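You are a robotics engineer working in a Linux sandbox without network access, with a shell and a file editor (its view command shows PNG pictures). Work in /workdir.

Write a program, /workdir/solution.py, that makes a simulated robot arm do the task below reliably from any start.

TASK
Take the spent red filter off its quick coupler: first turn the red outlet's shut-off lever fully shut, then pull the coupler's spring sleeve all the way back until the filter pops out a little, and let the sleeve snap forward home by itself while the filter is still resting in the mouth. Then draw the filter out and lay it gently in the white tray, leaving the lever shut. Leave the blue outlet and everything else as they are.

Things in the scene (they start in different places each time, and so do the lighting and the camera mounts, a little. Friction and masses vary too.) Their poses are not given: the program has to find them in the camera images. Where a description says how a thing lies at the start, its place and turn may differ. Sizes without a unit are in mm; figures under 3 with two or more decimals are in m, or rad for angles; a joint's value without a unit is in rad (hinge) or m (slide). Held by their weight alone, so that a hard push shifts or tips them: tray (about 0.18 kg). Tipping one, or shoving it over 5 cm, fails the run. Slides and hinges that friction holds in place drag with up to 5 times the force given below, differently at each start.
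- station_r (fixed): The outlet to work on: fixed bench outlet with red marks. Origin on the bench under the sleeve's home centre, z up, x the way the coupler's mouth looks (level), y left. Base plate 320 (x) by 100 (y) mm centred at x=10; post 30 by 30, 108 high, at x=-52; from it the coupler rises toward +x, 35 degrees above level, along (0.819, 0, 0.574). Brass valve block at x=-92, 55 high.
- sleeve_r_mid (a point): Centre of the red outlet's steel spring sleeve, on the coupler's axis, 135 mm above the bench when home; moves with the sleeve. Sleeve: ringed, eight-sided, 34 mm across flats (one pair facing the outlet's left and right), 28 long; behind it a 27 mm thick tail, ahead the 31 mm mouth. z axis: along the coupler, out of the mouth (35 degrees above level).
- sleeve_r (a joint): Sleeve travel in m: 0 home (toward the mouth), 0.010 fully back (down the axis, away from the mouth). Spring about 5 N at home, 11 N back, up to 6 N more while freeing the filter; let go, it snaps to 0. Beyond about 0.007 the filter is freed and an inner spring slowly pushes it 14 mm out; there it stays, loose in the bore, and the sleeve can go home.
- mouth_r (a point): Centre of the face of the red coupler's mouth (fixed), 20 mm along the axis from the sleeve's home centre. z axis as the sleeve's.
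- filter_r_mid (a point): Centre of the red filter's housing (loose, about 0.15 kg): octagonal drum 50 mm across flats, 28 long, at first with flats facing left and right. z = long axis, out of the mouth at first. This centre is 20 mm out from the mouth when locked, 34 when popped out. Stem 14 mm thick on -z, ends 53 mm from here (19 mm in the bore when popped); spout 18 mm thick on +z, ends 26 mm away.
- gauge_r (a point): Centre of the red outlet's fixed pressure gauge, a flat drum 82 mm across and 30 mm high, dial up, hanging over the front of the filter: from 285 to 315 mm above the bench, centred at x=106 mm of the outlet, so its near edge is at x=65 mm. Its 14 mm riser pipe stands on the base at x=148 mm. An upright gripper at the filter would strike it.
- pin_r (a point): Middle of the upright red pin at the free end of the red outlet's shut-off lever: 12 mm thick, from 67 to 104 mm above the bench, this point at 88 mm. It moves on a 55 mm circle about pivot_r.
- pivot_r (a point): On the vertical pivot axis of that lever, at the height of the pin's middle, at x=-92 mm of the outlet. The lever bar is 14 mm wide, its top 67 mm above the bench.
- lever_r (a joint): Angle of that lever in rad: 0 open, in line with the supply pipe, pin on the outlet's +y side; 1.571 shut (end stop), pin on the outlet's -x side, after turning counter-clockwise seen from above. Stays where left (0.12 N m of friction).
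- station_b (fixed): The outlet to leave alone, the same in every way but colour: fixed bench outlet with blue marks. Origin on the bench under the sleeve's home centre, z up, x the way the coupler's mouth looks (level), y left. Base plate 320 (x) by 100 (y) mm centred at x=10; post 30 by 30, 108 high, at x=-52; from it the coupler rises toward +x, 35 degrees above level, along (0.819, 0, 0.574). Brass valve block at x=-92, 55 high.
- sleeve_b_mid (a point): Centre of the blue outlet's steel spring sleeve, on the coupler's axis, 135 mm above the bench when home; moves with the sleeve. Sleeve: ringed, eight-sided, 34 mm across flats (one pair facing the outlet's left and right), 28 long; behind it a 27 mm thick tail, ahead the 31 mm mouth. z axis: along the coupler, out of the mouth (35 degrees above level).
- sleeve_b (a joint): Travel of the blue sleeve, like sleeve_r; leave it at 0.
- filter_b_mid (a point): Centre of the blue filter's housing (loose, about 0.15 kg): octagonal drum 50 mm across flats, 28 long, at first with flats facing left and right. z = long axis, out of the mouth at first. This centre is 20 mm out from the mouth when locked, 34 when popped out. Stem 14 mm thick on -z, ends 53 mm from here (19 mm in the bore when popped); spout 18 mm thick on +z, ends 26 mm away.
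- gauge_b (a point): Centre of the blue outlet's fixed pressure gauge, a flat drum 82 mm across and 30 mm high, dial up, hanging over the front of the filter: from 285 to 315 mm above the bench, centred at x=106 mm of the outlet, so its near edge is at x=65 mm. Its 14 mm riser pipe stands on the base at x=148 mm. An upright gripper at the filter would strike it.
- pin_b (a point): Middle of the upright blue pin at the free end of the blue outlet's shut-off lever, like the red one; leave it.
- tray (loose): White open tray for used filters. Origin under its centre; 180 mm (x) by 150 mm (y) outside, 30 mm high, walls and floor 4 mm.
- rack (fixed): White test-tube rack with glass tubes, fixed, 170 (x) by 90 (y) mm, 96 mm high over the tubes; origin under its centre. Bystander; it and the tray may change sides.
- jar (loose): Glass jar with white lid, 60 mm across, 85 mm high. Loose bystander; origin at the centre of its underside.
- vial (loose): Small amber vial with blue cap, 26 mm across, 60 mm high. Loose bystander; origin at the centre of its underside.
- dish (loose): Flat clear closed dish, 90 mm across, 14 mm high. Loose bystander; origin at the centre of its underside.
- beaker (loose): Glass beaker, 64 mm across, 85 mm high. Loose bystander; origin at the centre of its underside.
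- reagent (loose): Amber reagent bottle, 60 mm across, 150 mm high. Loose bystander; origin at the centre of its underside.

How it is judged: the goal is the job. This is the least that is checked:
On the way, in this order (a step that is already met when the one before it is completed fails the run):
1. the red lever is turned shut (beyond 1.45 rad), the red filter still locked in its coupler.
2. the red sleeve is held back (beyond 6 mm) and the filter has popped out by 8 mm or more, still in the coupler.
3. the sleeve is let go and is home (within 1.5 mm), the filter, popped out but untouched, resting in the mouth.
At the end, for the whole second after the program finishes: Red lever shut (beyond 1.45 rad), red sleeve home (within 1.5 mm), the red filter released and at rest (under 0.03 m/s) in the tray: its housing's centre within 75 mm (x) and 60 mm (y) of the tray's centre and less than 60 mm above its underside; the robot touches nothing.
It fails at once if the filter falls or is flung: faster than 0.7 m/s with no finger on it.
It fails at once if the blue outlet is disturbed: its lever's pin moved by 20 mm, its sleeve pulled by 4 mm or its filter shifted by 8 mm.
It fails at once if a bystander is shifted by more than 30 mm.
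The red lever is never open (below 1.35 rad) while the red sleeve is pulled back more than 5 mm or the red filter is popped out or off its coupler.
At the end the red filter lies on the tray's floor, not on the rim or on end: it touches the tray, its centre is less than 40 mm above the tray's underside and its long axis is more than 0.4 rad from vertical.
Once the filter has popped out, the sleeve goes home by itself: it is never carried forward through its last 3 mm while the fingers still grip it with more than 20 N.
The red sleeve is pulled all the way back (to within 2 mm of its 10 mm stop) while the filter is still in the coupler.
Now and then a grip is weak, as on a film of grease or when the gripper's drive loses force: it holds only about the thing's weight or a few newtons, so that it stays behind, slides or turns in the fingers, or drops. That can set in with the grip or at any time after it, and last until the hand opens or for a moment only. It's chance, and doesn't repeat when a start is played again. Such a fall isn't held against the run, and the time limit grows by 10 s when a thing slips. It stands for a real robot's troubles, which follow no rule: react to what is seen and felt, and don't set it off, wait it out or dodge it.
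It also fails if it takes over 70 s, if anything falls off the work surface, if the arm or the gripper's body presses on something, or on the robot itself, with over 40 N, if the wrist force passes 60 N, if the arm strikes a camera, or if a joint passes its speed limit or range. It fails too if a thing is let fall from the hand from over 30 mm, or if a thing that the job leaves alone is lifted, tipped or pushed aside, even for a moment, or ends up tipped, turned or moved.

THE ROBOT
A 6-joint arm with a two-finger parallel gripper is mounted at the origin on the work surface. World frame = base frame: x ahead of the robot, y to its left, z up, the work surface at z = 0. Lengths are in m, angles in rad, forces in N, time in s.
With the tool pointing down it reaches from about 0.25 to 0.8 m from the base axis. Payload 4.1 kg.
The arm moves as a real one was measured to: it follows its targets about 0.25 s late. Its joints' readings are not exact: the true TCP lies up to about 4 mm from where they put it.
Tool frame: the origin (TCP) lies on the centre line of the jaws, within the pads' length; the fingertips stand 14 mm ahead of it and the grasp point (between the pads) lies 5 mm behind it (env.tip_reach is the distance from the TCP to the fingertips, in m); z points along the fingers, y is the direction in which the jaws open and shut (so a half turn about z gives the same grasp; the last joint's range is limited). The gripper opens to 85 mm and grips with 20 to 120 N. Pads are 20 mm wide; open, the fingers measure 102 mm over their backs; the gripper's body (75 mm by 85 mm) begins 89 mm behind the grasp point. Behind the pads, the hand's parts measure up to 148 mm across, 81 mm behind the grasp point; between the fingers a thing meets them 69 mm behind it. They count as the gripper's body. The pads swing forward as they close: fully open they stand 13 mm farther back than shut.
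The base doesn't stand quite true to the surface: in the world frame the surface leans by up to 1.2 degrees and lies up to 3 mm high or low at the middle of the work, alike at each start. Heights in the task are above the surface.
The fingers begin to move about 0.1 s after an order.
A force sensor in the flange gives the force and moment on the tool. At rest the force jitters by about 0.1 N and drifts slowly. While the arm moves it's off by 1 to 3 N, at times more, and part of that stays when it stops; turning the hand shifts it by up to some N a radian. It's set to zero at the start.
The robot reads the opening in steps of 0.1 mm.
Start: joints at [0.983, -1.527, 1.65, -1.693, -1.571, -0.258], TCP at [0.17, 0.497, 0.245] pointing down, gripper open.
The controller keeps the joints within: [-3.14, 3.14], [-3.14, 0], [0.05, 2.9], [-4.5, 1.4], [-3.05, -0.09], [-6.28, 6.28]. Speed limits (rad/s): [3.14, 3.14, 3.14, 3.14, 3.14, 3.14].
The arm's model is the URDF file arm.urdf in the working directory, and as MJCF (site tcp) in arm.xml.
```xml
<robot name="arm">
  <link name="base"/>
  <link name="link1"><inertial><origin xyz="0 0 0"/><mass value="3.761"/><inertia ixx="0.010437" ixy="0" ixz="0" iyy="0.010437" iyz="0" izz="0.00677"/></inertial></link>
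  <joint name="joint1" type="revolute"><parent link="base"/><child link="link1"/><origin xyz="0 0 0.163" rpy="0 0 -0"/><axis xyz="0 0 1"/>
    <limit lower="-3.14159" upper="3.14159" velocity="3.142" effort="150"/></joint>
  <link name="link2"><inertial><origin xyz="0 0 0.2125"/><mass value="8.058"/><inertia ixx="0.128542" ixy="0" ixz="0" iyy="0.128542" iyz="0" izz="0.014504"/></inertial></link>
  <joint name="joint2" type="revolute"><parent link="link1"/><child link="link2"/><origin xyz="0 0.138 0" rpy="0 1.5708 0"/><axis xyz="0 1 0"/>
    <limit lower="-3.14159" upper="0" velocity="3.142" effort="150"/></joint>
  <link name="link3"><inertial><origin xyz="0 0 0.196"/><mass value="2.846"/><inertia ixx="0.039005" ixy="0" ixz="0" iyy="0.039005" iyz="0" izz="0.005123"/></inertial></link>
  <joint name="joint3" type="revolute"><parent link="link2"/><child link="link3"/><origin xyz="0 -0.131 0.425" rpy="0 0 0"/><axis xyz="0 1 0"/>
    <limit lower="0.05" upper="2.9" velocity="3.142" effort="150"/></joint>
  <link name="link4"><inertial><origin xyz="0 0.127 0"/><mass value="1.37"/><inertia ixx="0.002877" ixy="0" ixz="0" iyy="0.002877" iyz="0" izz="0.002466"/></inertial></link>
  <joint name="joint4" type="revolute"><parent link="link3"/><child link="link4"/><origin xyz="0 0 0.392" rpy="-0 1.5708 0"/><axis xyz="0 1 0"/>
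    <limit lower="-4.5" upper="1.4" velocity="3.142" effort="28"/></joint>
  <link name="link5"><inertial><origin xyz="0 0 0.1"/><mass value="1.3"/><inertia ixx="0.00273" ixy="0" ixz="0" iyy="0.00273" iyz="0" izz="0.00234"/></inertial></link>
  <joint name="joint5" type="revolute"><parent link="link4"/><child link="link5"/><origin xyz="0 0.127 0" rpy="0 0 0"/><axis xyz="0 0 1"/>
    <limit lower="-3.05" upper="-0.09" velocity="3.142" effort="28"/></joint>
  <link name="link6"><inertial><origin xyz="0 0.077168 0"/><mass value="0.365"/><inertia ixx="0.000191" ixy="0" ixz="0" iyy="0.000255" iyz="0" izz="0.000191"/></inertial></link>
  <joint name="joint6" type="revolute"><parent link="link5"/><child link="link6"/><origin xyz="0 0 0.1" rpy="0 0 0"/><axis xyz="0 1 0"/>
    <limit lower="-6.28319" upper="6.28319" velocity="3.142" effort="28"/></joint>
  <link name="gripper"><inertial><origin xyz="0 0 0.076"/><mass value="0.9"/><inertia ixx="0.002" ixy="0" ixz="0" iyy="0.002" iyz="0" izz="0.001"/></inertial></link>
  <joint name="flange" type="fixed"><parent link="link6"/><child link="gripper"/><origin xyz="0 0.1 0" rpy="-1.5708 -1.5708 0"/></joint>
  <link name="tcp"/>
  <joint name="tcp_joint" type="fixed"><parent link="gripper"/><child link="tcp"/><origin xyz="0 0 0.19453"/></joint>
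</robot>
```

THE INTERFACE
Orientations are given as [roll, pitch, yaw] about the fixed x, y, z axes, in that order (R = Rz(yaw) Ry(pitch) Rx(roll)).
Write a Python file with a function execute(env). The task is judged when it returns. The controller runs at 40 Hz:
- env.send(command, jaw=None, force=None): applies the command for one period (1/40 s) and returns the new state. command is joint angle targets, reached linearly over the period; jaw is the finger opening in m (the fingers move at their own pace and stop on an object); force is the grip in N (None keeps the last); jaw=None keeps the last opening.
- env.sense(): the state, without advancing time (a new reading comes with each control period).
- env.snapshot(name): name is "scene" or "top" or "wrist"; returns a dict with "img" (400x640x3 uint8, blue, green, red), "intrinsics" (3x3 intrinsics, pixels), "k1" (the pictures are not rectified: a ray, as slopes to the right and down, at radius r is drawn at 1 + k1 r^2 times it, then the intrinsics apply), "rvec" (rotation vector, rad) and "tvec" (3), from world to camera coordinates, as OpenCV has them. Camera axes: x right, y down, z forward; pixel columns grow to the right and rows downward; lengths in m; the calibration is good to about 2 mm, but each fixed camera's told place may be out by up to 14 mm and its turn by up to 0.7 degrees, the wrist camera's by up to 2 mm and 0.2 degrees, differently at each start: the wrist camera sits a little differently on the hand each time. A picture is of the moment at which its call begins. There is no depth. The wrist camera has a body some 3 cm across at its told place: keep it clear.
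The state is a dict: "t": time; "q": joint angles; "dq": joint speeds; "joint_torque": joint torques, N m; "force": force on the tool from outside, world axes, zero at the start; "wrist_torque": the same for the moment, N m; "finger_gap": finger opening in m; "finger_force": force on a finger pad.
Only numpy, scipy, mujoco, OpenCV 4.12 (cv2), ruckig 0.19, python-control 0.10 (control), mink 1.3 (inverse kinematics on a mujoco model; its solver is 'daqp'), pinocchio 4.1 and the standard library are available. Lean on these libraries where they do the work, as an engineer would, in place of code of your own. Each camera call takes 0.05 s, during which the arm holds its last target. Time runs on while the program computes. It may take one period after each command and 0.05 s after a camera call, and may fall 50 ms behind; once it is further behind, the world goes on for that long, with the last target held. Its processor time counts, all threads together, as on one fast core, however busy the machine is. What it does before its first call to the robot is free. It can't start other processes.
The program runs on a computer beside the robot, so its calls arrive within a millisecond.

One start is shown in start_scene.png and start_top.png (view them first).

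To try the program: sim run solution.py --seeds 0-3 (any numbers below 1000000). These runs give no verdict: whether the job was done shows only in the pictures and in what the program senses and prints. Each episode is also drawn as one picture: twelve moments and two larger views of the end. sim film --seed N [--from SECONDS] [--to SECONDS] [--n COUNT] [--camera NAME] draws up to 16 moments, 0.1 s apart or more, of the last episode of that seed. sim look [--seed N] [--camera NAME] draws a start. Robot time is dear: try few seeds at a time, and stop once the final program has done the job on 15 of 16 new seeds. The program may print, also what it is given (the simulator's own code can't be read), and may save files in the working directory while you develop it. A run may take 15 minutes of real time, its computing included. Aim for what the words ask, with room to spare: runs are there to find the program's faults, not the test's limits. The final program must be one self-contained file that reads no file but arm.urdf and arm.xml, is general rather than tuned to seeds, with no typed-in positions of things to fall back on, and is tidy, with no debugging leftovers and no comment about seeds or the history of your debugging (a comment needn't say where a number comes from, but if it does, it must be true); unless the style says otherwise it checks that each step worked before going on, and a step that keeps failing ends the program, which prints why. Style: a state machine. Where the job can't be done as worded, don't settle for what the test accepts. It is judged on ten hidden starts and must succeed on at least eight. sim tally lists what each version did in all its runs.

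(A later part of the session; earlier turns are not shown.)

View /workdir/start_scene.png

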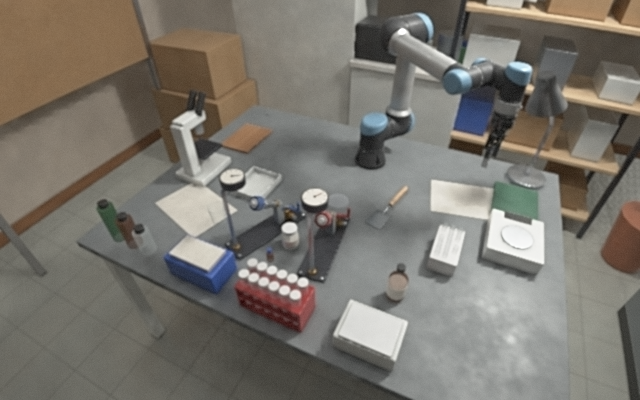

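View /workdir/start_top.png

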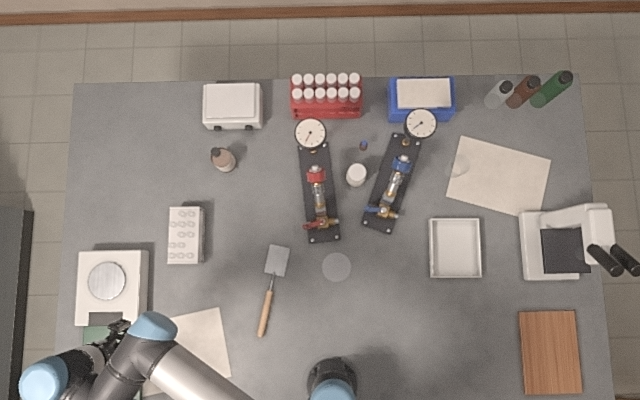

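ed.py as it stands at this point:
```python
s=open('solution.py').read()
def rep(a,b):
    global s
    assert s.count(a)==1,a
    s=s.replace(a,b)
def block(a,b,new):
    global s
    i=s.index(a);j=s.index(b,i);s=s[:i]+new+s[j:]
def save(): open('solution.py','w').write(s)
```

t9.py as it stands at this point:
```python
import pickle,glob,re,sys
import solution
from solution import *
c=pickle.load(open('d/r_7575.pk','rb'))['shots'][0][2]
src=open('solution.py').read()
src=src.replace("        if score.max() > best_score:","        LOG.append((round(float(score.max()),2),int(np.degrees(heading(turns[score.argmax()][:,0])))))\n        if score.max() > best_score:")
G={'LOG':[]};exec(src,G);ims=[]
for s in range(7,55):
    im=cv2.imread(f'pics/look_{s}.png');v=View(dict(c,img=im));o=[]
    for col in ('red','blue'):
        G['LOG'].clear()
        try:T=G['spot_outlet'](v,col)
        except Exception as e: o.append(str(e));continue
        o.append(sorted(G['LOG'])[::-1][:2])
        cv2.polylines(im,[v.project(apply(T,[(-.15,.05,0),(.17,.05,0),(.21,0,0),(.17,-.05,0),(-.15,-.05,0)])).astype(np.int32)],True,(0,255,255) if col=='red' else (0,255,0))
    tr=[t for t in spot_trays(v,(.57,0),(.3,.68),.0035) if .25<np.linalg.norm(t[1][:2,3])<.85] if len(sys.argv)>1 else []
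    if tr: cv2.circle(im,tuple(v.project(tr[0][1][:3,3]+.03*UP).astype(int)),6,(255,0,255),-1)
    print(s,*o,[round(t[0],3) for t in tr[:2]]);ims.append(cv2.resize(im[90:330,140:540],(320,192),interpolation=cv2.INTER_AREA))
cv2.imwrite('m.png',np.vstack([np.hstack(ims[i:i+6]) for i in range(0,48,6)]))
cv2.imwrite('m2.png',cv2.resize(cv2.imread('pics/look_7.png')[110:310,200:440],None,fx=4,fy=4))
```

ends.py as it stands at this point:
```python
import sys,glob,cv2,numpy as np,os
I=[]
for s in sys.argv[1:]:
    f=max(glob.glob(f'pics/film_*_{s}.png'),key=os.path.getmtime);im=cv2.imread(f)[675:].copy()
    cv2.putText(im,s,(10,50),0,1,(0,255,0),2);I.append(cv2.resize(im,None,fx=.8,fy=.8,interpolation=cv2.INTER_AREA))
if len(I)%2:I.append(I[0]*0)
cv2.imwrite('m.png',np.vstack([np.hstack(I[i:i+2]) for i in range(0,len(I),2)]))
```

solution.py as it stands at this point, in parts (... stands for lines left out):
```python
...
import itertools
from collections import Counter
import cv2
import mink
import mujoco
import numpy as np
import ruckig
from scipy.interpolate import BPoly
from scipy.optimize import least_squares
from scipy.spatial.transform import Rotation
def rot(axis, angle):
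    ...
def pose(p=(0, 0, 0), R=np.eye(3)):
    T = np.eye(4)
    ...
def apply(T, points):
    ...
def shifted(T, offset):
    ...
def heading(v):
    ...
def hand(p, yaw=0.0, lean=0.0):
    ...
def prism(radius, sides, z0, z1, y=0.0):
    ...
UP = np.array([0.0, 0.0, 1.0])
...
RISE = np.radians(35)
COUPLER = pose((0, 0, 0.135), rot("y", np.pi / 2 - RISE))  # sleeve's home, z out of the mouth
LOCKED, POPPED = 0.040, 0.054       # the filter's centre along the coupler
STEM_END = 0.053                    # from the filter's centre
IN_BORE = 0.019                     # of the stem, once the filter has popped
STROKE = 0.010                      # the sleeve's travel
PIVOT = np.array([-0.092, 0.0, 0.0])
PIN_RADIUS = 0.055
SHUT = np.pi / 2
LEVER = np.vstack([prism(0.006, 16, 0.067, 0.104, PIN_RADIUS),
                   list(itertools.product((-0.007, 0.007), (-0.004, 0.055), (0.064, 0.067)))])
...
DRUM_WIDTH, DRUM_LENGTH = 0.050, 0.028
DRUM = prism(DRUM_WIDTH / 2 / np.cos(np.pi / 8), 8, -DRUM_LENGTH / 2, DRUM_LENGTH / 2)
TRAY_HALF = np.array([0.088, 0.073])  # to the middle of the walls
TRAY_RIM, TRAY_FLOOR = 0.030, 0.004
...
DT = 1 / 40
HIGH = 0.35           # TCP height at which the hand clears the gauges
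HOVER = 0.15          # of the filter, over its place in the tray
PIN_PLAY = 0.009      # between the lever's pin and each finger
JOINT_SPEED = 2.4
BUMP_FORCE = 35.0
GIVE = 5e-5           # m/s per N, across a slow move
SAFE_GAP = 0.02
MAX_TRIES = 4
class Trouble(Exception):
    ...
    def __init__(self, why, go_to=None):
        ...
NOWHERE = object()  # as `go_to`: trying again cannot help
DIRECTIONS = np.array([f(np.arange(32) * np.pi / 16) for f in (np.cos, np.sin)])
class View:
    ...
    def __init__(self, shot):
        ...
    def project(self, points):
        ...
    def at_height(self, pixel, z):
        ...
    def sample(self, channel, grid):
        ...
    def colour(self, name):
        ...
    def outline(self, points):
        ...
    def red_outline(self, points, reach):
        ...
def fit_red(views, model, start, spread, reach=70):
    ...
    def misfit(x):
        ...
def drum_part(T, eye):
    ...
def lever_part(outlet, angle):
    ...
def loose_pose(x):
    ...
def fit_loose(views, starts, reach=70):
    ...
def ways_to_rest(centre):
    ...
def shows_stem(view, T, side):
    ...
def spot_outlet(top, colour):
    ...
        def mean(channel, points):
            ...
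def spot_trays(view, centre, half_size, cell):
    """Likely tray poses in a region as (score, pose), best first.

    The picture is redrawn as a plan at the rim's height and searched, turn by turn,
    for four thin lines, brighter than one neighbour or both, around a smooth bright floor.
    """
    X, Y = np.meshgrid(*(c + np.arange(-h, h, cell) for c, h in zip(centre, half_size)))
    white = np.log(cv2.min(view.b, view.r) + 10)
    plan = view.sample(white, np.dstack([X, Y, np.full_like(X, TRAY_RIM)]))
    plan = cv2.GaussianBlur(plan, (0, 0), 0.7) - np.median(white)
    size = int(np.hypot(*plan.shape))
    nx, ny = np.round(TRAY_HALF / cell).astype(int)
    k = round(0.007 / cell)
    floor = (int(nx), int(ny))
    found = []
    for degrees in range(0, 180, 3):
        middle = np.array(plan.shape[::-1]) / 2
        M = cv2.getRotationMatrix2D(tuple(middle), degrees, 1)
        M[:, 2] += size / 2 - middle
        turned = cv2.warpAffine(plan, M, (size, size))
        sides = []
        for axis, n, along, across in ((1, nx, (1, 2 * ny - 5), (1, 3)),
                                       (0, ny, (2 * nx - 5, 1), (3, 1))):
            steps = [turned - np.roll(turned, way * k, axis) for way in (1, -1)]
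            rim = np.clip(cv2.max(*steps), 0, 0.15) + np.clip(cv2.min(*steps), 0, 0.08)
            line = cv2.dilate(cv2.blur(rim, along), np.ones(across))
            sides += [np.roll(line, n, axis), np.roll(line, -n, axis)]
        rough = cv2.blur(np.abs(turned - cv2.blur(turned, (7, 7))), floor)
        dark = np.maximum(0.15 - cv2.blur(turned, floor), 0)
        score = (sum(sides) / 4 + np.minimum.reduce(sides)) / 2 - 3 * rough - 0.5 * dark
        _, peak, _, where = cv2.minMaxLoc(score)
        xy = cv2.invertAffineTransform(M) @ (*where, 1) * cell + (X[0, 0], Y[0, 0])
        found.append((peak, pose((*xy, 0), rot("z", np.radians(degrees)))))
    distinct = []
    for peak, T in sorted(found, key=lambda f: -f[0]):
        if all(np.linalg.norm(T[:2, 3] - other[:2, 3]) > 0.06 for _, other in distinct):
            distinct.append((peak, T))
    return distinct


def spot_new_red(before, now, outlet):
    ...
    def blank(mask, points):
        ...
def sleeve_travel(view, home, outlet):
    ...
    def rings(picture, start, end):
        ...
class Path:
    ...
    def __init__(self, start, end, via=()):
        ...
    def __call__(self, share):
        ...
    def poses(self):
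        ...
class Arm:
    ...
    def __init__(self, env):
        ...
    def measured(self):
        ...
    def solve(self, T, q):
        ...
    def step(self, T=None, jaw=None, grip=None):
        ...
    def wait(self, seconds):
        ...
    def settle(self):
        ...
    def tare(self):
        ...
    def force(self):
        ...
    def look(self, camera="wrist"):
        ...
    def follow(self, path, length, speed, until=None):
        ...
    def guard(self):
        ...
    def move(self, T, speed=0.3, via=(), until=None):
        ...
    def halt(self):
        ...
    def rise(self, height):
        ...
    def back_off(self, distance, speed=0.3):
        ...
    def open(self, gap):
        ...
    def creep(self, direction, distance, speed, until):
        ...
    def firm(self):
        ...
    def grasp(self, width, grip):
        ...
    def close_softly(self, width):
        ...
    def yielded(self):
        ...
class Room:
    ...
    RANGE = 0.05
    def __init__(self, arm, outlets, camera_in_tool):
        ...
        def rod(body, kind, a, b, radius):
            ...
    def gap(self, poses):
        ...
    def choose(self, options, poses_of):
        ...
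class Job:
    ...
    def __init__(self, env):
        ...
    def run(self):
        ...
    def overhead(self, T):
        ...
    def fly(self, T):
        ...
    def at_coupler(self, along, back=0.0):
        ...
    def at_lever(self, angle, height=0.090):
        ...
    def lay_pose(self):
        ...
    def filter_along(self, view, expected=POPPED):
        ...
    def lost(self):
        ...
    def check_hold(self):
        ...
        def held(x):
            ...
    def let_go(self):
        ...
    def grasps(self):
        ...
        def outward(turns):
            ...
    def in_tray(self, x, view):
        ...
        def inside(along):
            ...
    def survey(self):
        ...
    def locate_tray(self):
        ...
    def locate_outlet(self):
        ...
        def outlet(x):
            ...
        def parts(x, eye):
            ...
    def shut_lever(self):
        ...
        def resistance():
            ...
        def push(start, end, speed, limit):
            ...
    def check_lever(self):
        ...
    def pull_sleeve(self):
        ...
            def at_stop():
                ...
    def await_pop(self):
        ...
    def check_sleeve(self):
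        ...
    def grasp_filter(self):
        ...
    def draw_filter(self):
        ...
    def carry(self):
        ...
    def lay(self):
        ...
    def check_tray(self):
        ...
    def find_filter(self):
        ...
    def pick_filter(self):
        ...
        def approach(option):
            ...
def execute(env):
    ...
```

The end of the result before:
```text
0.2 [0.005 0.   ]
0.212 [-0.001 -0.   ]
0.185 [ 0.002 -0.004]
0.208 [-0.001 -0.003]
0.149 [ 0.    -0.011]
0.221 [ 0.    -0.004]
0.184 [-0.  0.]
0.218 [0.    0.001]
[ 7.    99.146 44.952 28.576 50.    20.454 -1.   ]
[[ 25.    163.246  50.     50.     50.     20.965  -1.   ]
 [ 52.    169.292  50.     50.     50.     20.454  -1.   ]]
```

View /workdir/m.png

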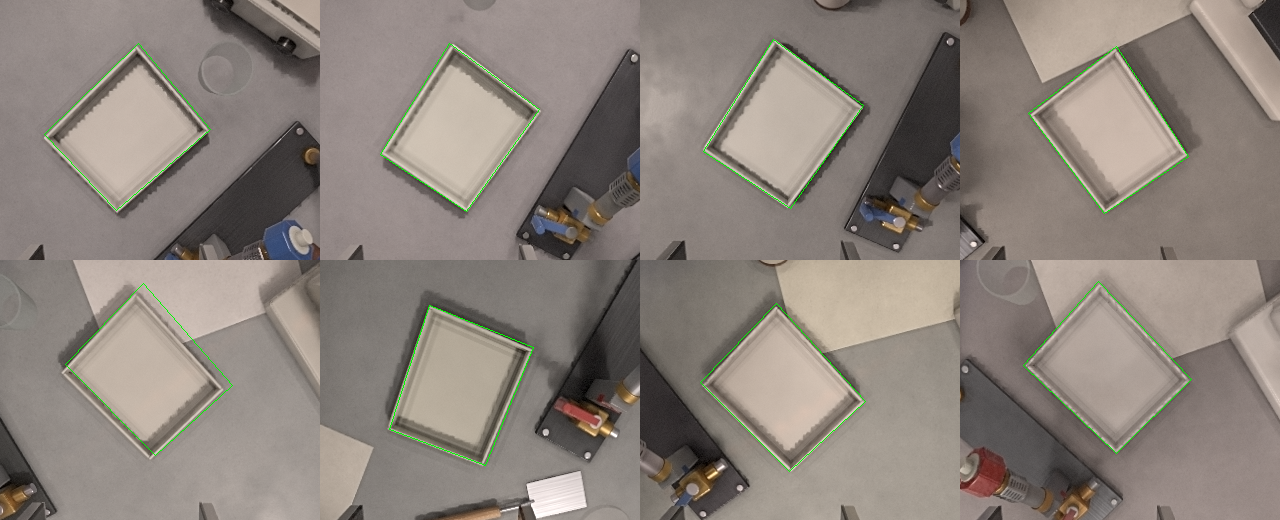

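```bash
cd /workdir; python3 - <<'E'
from ed import *
rep("np.clip(cv2.max(*steps), 0, 0.15) + np.clip(cv2.min(*steps), 0, 0.08)","np.clip(cv2.max(*steps), 0, 0.12) + 2 * np.clip(cv2.min(*steps), 0, 0.08)")
save()
E
python3 t12.py; python3 t9.py 1 | sed 's/.*\[/[/' | tr '\n' ' '; python3 -m pyflakes solution.py; awk 'length>110' solution.py
```

View /workdir/m.png

```text
0.224 [0.005 0.   ]
0.248 [-0.001 -0.   ]
0.193 [ 0.002 -0.004]
0.243 [-0.001 -0.003]
0.15 [-0.001  0.003]
0.267 [ 0.    -0.004]
0.191 [-0.002 -0.   ]
0.267 [0.    0.001]
[ 7.    99.996 44.952 28.576 50.    20.454 -1.   ]
[[ 25.    153.327  50.     50.     50.     20.965  -1.   ]
 [ 52.    165.353  50.     50.     50.     20.454  -1.   ]]
[0.168] [0.157] [0.16] [0.169] [0.172] [0.189] [0.167] [0.179] [0.154] [0.166] [0.17] [0.226] [0.13] [0.172] [0.161] [0.136] [0.142] [0.131] [0.153] [0.108] [0.197, 0.085] [0.162] [0.166] [0.165] [0.144] [0.17] [0.124] [0.132] [0.157] [0.146] [0.1, 0.064] [0.193] [0.185] [0.131] [0.175] [0.164] [0.16] [0.171] [0.24] [0.164] [0.165] [0.138] [0.167] [0.166] [0.146] [0.165] [0.18] [0.226]
```

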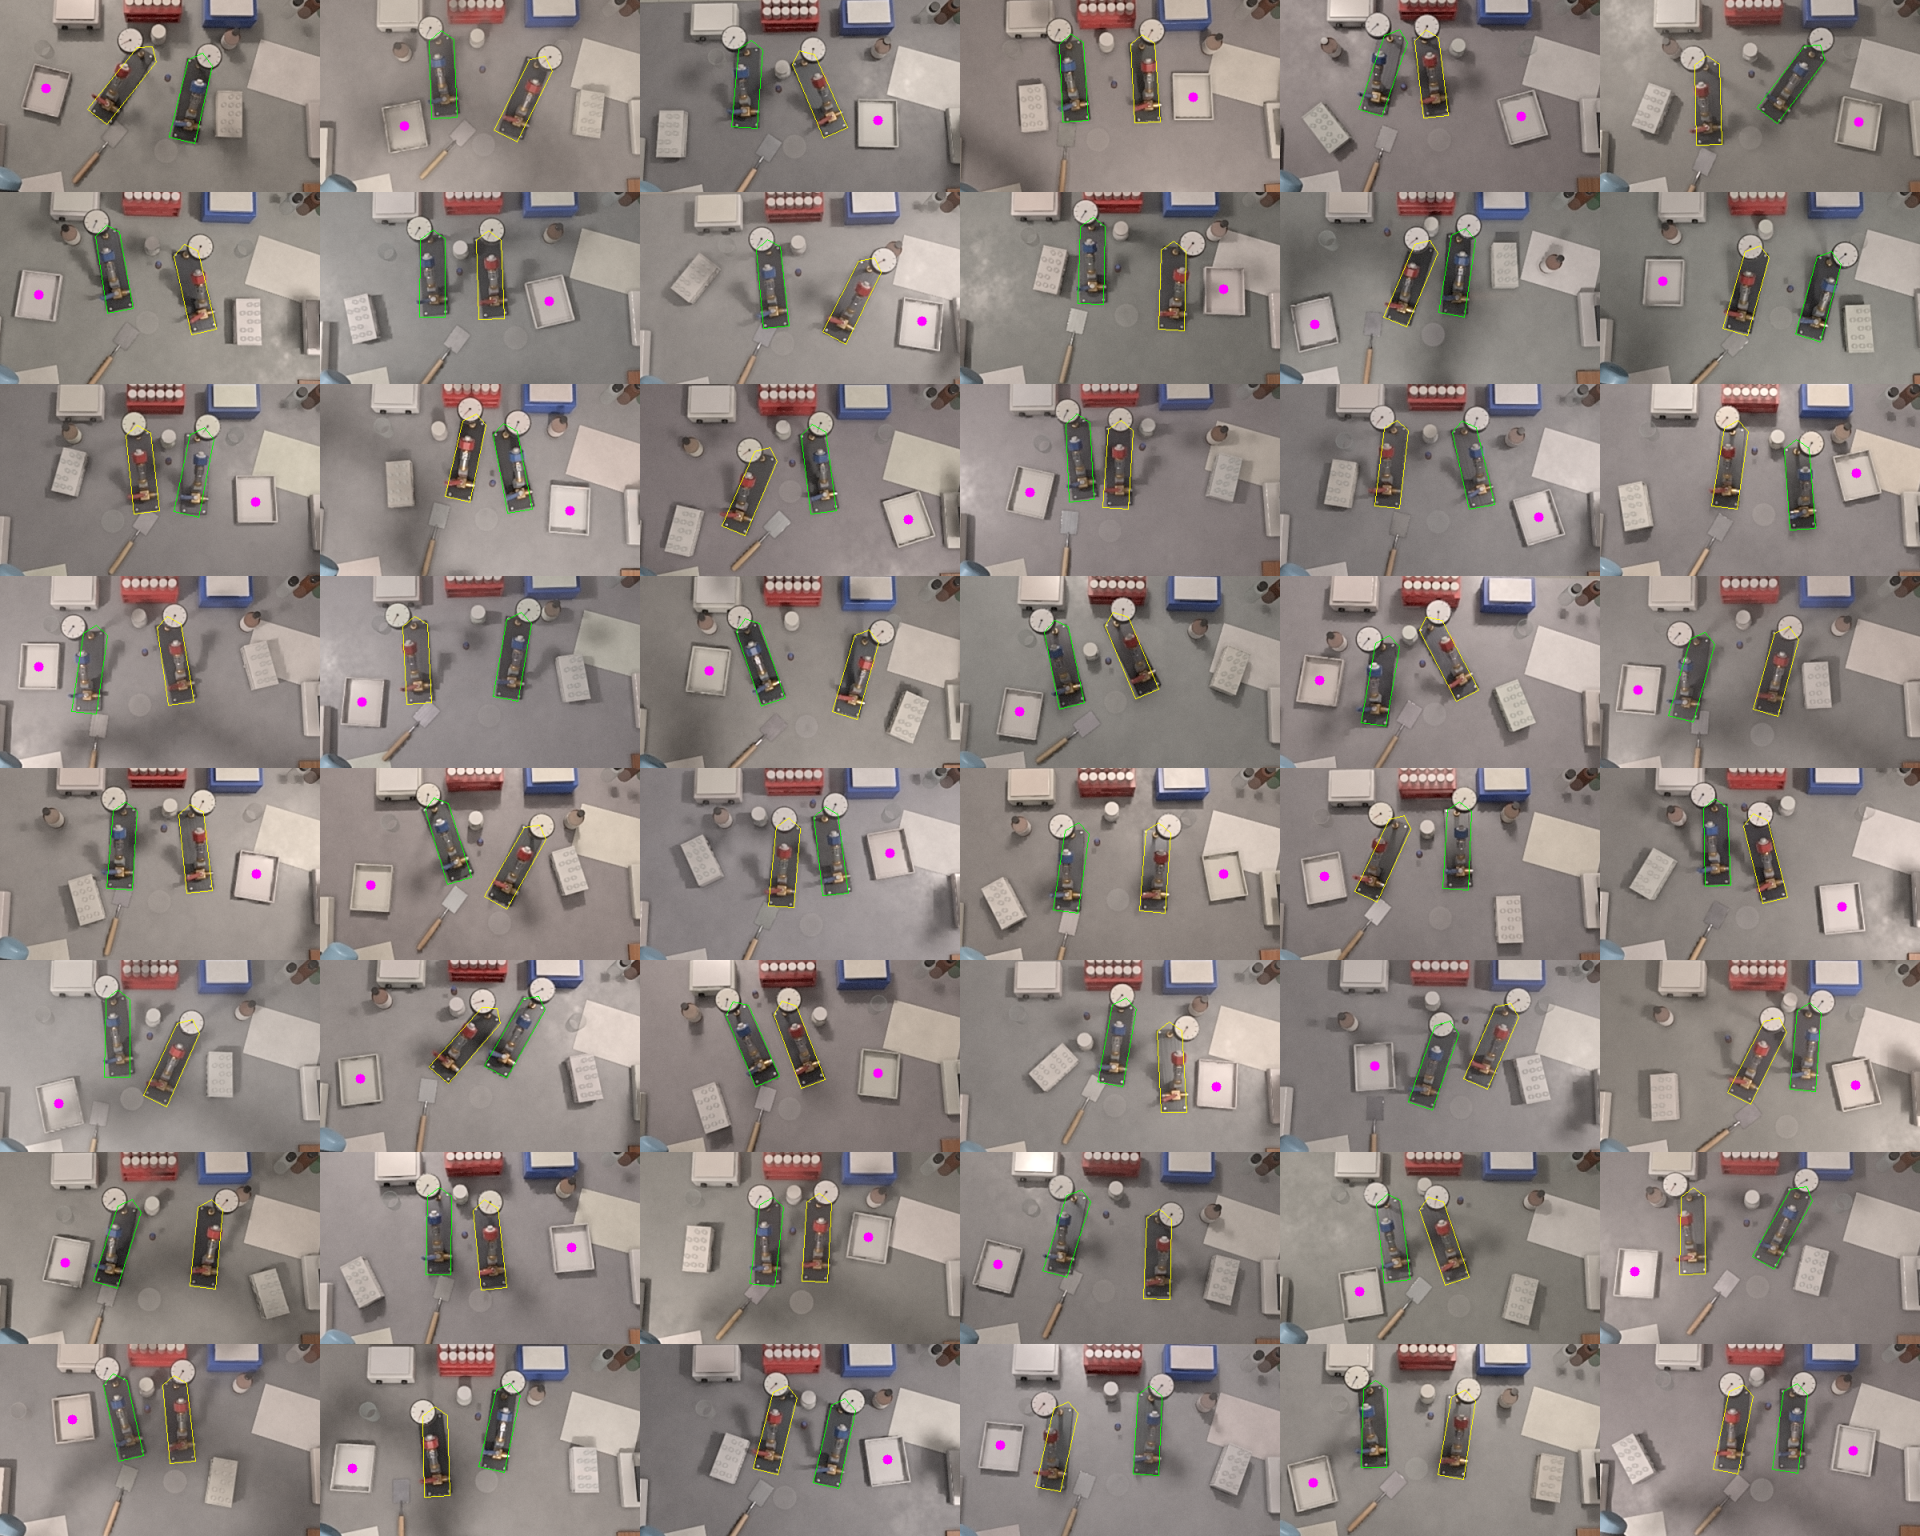

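```bash
cd /workdir; for r in 112 500-503; do sim run solution.py --seeds $r | grep -v -E ' s  (survey|check_lever|check_sleeve|carry)|drawn|printed'; done
```

```text
seed 112: ran (38.62 s, 0.42 s of it while the program computed)
  peaks (forces smoothed over 0.04 s; joint_speed as a share of its limit): {'wrist_N': 23.98, 'joint_speed': 0.47}
      0.0 s  locate_tray
      2.3 s  locate_outlet
      7.6 s  shut_lever
     15.4 s  pull_sleeve
     23.6 s  grasp_filter
     26.4 s  draw_filter
     31.8 s  lay
     36.7 s  check_tray
     37.3 s  Done: the lever is shut and the filter lies in the tray.
1 run
seed 500: ran (41.03 s, 0.57 s of it while the program computed)
  peaks (forces smoothed over 0.04 s; joint_speed as a share of its limit): {'wrist_N': 27.63, 'joint_speed': 0.6}
      0.0 s  locate_tray
      3.5 s  locate_outlet
      8.7 s  shut_lever
     16.4 s  pull_sleeve
     24.6 s  grasp_filter
     27.4 s  draw_filter
     33.0 s  lay
     39.1 s  check_tray
     39.7 s  Done: the lever is shut and the filter lies in the tray.
seed 501: ran (38.34 s, 0.37 s of it while the program computed)
  peaks (forces smoothed over 0.04 s; joint_speed as a share of its limit): {'wrist_N': 28.56, 'joint_speed': 0.55}
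      0.0 s  locate_tray
      2.2 s  locate_outlet
      6.9 s  shut_lever
     15.3 s  pull_sleeve
     23.5 s  grasp_filter
     26.4 s  draw_filter
     31.5 s  lay
     36.4 s  check_tray
     37.0 s  Done: the lever is shut and the filter lies in the tray.
seed 502: ran (42.04 s, 0.74 s of it while the program computed)
  peaks (forces smoothed over 0.04 s; joint_speed as a share of its limit): {'wrist_N': 25.18, 'joint_speed': 0.56}
      0.0 s  locate_tray
      3.8 s  locate_outlet
      8.9 s  shut_lever
     17.1 s  pull_sleeve
     25.2 s  grasp_filter
     28.0 s  draw_filter
     34.0 s  lay
     40.1 s  check_tray
     40.7 s  Done: the lever is shut and the filter lies in the tray.
seed 503: ran (41.38 s, 0.63 s of it while the program computed)
  peaks (forces smoothed over 0.04 s; joint_speed as a share of its limit): {'wrist_N': 26.33, 'joint_speed': 0.64}
      0.0 s  locate_tray
      3.6 s  locate_outlet
      8.6 s  shut_lever
     16.7 s  pull_sleeve
     25.2 s  grasp_filter
     28.0 s  draw_filter
     33.5 s  lay
     39.4 s  check_tray
     40.0 s  Done: the lever is shut and the filter lies in the tray.
4 run
```

```bash
cd /workdir; for r in 504-507 508-511; do sim run solution.py --seeds $r | grep -v -E ' s  (survey|locate|check_lever|check_sleeve|check_tray)|drawn|printed'; done; python3 ends.py 500 501 502 503 504 505 506 507
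```

View /workdir/m.png

```text
seed 504: ran (42.62 s, 0.39 s of it while the program computed)
  peaks (forces smoothed over 0.04 s; joint_speed as a share of its limit): {'wrist_N': 23.4, 'joint_speed': 0.61}
      8.6 s  shut_lever
     17.1 s  pull_sleeve
     26.3 s  grasp_filter
     29.1 s  draw_filter
     32.2 s  carry
     34.4 s  lay
     41.3 s  Done: the lever is shut and the filter lies in the tray.
seed 505: ran (39.6 s, 0.23 s of it while the program computed)
  peaks (forces smoothed over 0.04 s; joint_speed as a share of its limit): {'wrist_N': 25.49, 'joint_speed': 0.55}
      7.3 s  shut_lever
     15.2 s  pull_sleeve
     23.5 s  grasp_filter
     26.3 s  draw_filter
     29.5 s  carry
     32.4 s  lay
     38.2 s  Done: the lever is shut and the filter lies in the tray.
seed 506: ran (41.46 s, 0.26 s of it while the program computed)
  peaks (forces smoothed over 0.04 s; joint_speed as a share of its limit): {'wrist_N': 25.26, 'joint_speed': 0.56}
      8.7 s  shut_lever
     16.5 s  pull_sleeve
     24.7 s  grasp_filter
     27.5 s  draw_filter
     30.6 s  carry
     33.5 s  lay
     40.1 s  Done: the lever is shut and the filter lies in the tray.
seed 507: ran (40.01 s, 0.23 s of it while the program computed)
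  peaks (forces smoothed over 0.04 s; joint_speed as a share of its limit): {'wrist_N': 27.49, 'joint_speed': 0.62}
      7.9 s  shut_lever
     15.7 s  pull_sleeve
     24.1 s  grasp_filter
     26.9 s  draw_filter
     30.1 s  carry
     32.3 s  lay
     38.7 s  Done: the lever is shut and the filter lies in the tray.
4 run
seed 508: ran (39.16 s, 0.43 s of it while the program computed)
  peaks (forces smoothed over 0.04 s; joint_speed as a share of its limit): {'wrist_N': 26.2, 'joint_speed': 0.55}
      7.6 s  shut_lever
     15.6 s  pull_sleeve
     23.7 s  grasp_filter
     26.5 s  draw_filter
     29.7 s  carry
     32.3 s  lay
     37.8 s  Done: the lever is shut and the filter lies in the tray.
seed 509: ran (40.36 s, 0.38 s of it while the program computed)
  peaks (forces smoothed over 0.04 s; joint_speed as a share of its limit): {'wrist_N': 25.99, 'joint_speed': 0.53}
      7.5 s  shut_lever
     15.8 s  pull_sleeve
     24.1 s  grasp_filter
     26.9 s  draw_filter
     30.0 s  carry
     33.3 s  lay
     39.0 s  Done: the lever is shut and the filter lies in the tray.
seed 510: ran (40.98 s, 0.53 s of it while the program computed)
  peaks (forces smoothed over 0.04 s; joint_speed as a share of its limit): {'wrist_N': 24.43, 'joint_speed': 0.56}
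      8.8 s  shut_lever
     16.4 s  pull_sleeve
     24.6 s  grasp_filter
     27.4 s  draw_filter
     30.5 s  carry
     33.1 s  lay
     39.6 s  Done: the lever is shut and the filter lies in the tray.
seed 511: ran (41.38 s, 0.62 s of it while the program computed)
  peaks (forces smoothed over 0.04 s; joint_speed as a share of its limit): {'wrist_N': 27.53, 'joint_speed': 0.68}
      8.7 s  shut_lever
     16.7 s  pull_sleeve
     24.9 s  grasp_filter
     27.7 s  draw_filter
     30.9 s  carry
     33.5 s  lay
     40.0 s  Done: the lever is shut and the filter lies in the tray.
4 run
```

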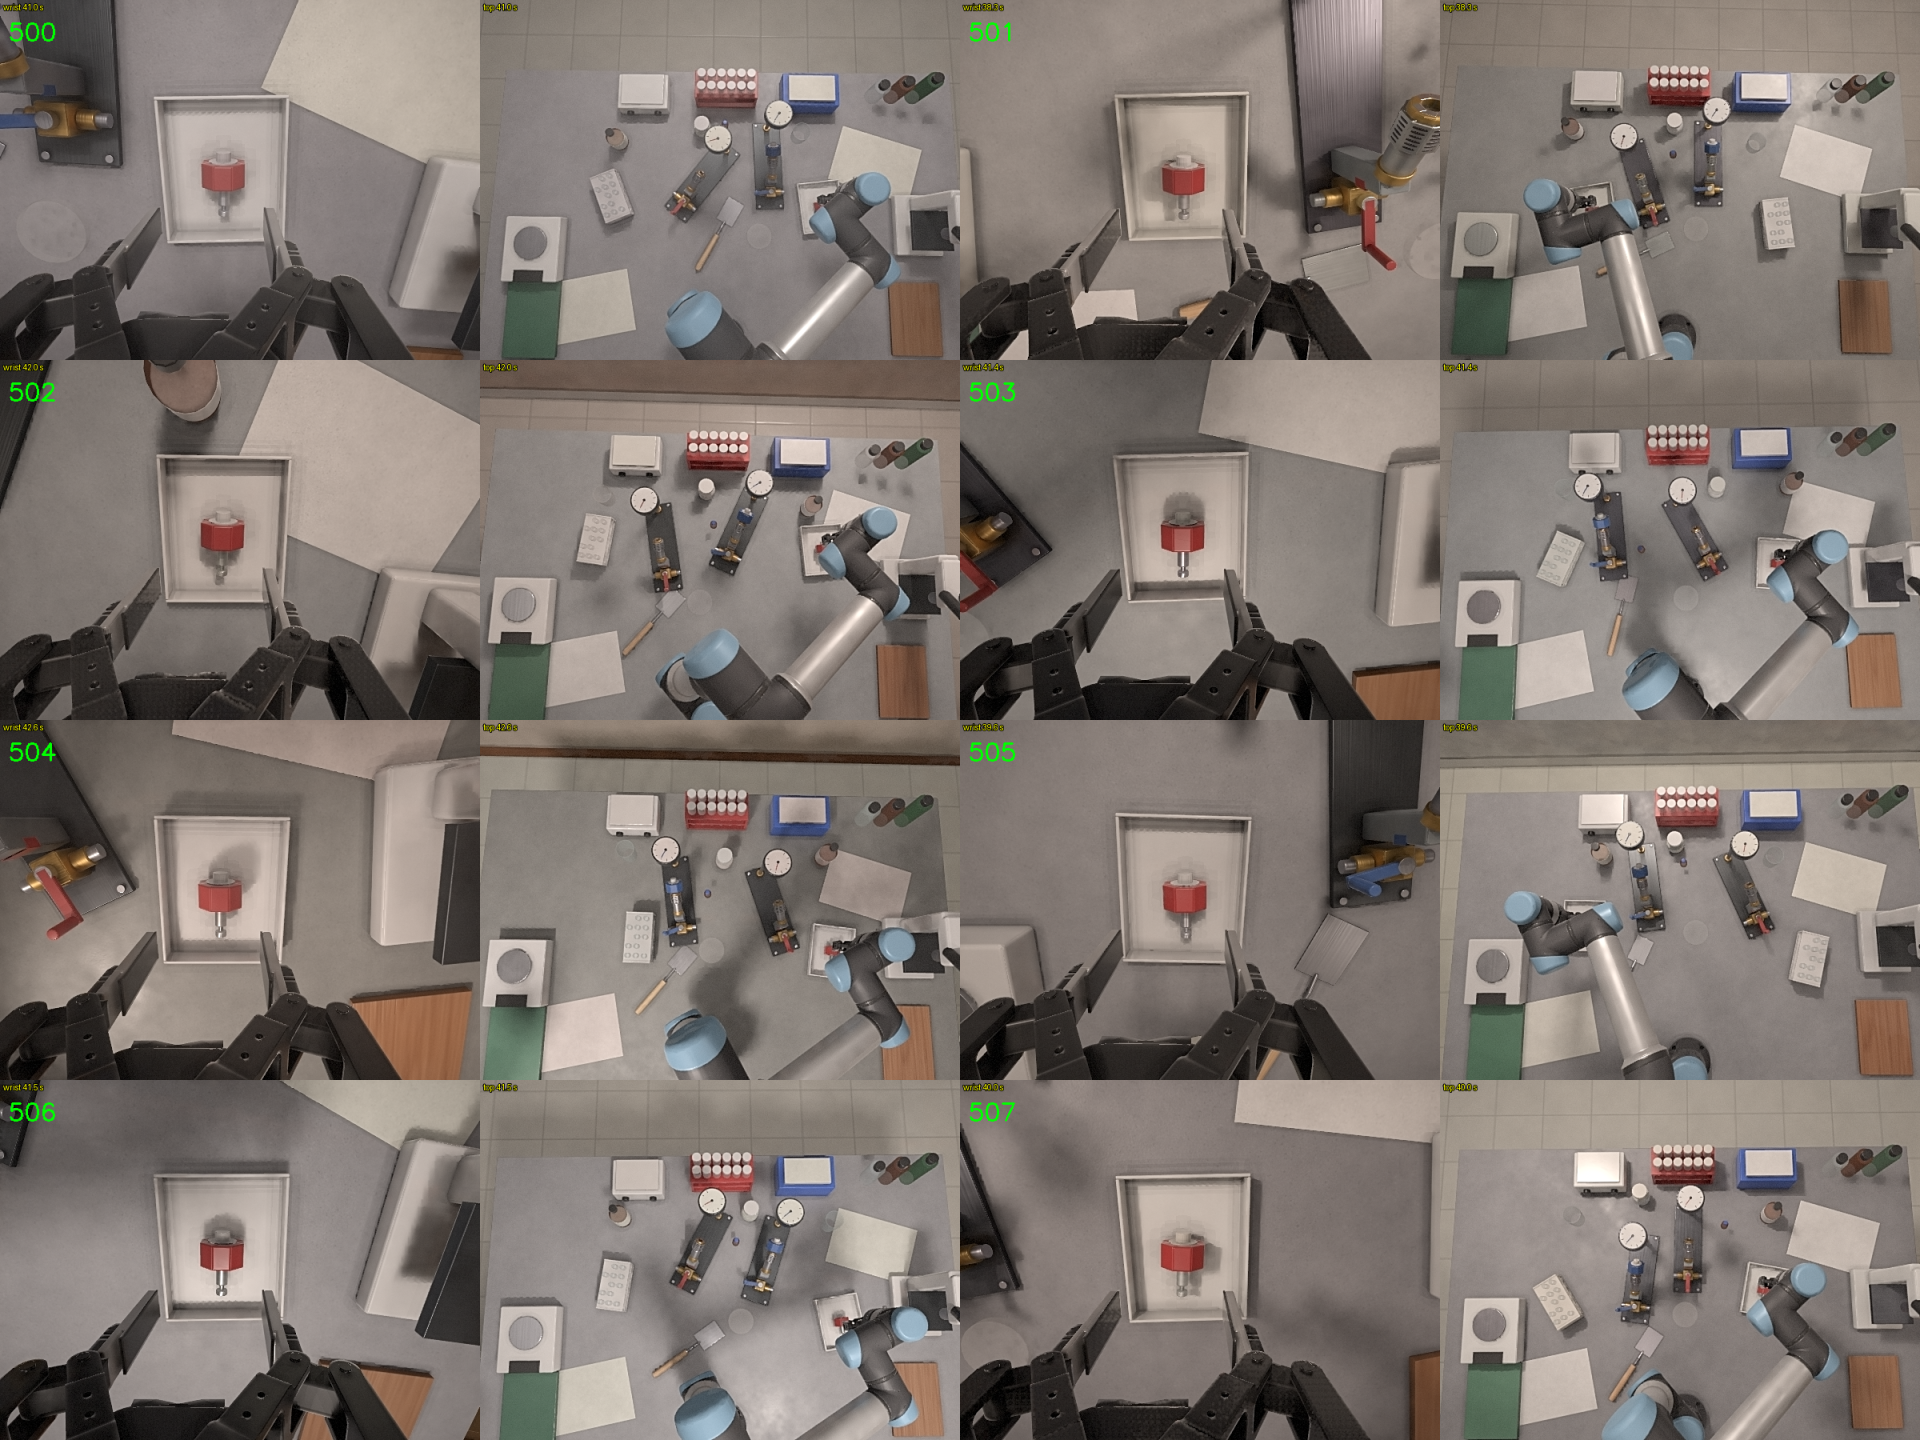

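```bash
cd /workdir; sim run solution.py --seeds 512-515 | grep -v -E ' s  (survey|locate|check_lever|check_sleeve|check_tray)|drawn|printed'; python3 ends.py 508 509 510 511 512 513 514 515; sim tally solution.py | tail -30; grep -n -i -E 'dbg|seed|pickle' solution.py; wc -l solution.py
```

View /workdir/m.png

```text
seed 512: ran (40.58 s, 0.28 s of it while the program computed)
  peaks (forces smoothed over 0.04 s; joint_speed as a share of its limit): {'wrist_N': 24.57, 'joint_speed': 0.56}
      8.3 s  shut_lever
     16.3 s  pull_sleeve
     24.8 s  grasp_filter
     27.6 s  draw_filter
     30.7 s  carry
     32.8 s  lay
     39.2 s  Done: the lever is shut and the filter lies in the tray.
seed 513: ran (42.33 s, 0.26 s of it while the program computed)
  peaks (forces smoothed over 0.04 s; joint_speed as a share of its limit): {'wrist_N': 26.75, 'joint_speed': 0.7}
      8.6 s  shut_lever
     16.8 s  pull_sleeve
     25.5 s  grasp_filter
     28.3 s  draw_filter
     31.5 s  carry
     34.3 s  lay
     41.0 s  Done: the lever is shut and the filter lies in the tray.
seed 514: ran (40.47 s, 0.27 s of it while the program computed)
  peaks (forces smoothed over 0.04 s; joint_speed as a share of its limit): {'wrist_N': 25.76, 'joint_speed': 0.58}
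      8.2 s  shut_lever
     16.1 s  pull_sleeve
     24.3 s  grasp_filter
     27.1 s  draw_filter
     30.3 s  carry
     32.7 s  lay
     39.1 s  Done: the lever is shut and the filter lies in the tray.
seed 515: ran (40.7 s, 0.25 s of it while the program computed)
  peaks (forces smoothed over 0.04 s; joint_speed as a share of its limit): {'wrist_N': 25.24, 'joint_speed': 0.65}
      8.2 s  shut_lever
     16.3 s  pull_sleeve
     24.6 s  grasp_filter
     27.3 s  draw_filter
     30.5 s  carry
     32.7 s  lay
     39.4 s  Done: the lever is shut and the filter lies in the tray.
4 run
version 1, probe0.py: 1 runs, on seeds 0; peak wrist force 0 N, highest fall 0 mm, largest shift of a thing to be left alone 0 mm
version 2, probe1.py: 3 runs, on seeds 1-3; peak wrist force 1 N, highest fall 0 mm, largest shift of a thing to be left alone 0 mm
version 3, dev.py: 1 runs, on seeds 1; peak wrist force 39 N, highest fall 0 mm, largest shift of a thing to be left alone 0 mm
version 4, dev.py: 4 runs, on seeds 1-4; peak wrist force 59 N, highest fall 12 mm, largest shift of a thing to be left alone 0 mm
version 5, dev.py: 4 runs, on seeds 5-8; peak wrist force 27 N, highest fall 0 mm, largest shift of a thing to be left alone 0 mm
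version 6, dev.py: 2 runs, on seeds 5-6; peak wrist force 26 N, highest fall 192 mm, largest shift of a thing to be left alone 17 mm
version 7, dev.py: 3 runs, on seeds 6-8; peak wrist force 27 N, highest fall 102 mm, largest shift of a thing to be left alone 0 mm
version 8, dev.py: 2 runs, on seeds 7-8; peak wrist force 27 N, highest fall 126 mm, largest shift of a thing to be left alone 2 mm
version 9, dev.py: 2 runs, on seeds 7-8; peak wrist force 26 N, highest fall 92 mm, largest shift of a thing to be left alone 27 mm
version 10, solution.py: 16 runs, on seeds 100-115; peak wrist force 65 N, highest fall 0 mm, largest shift of a thing to be left alone 0 mm
version 11, solution.py as it stands: 17 runs, on seeds 112,500-515; peak wrist force 29 N, highest fall 0 mm, largest shift of a thing to be left alone 0 mm
998 solution.py
```

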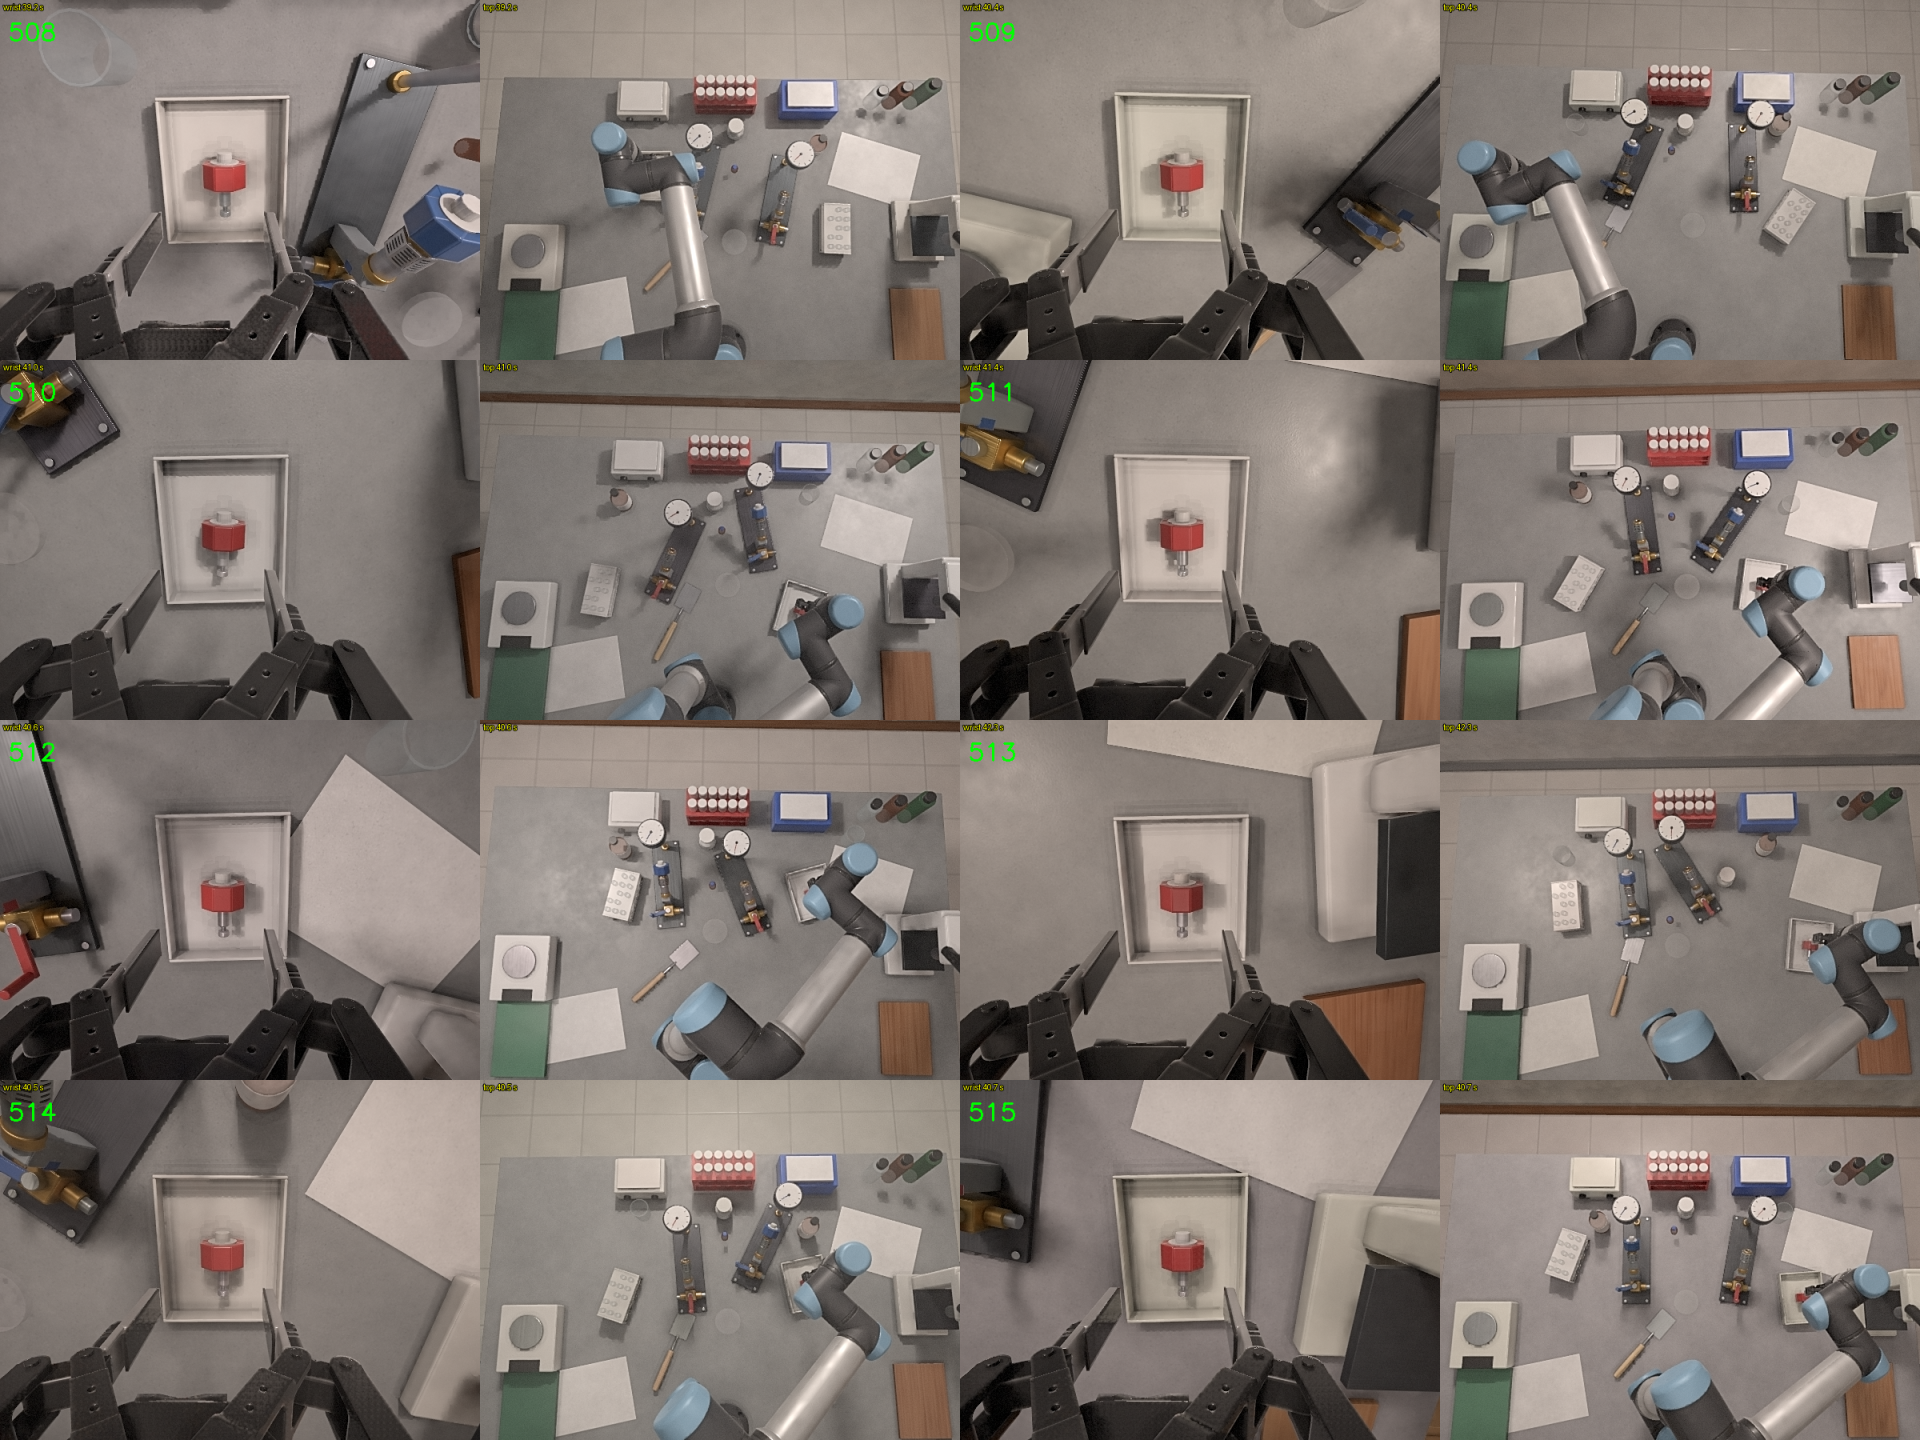

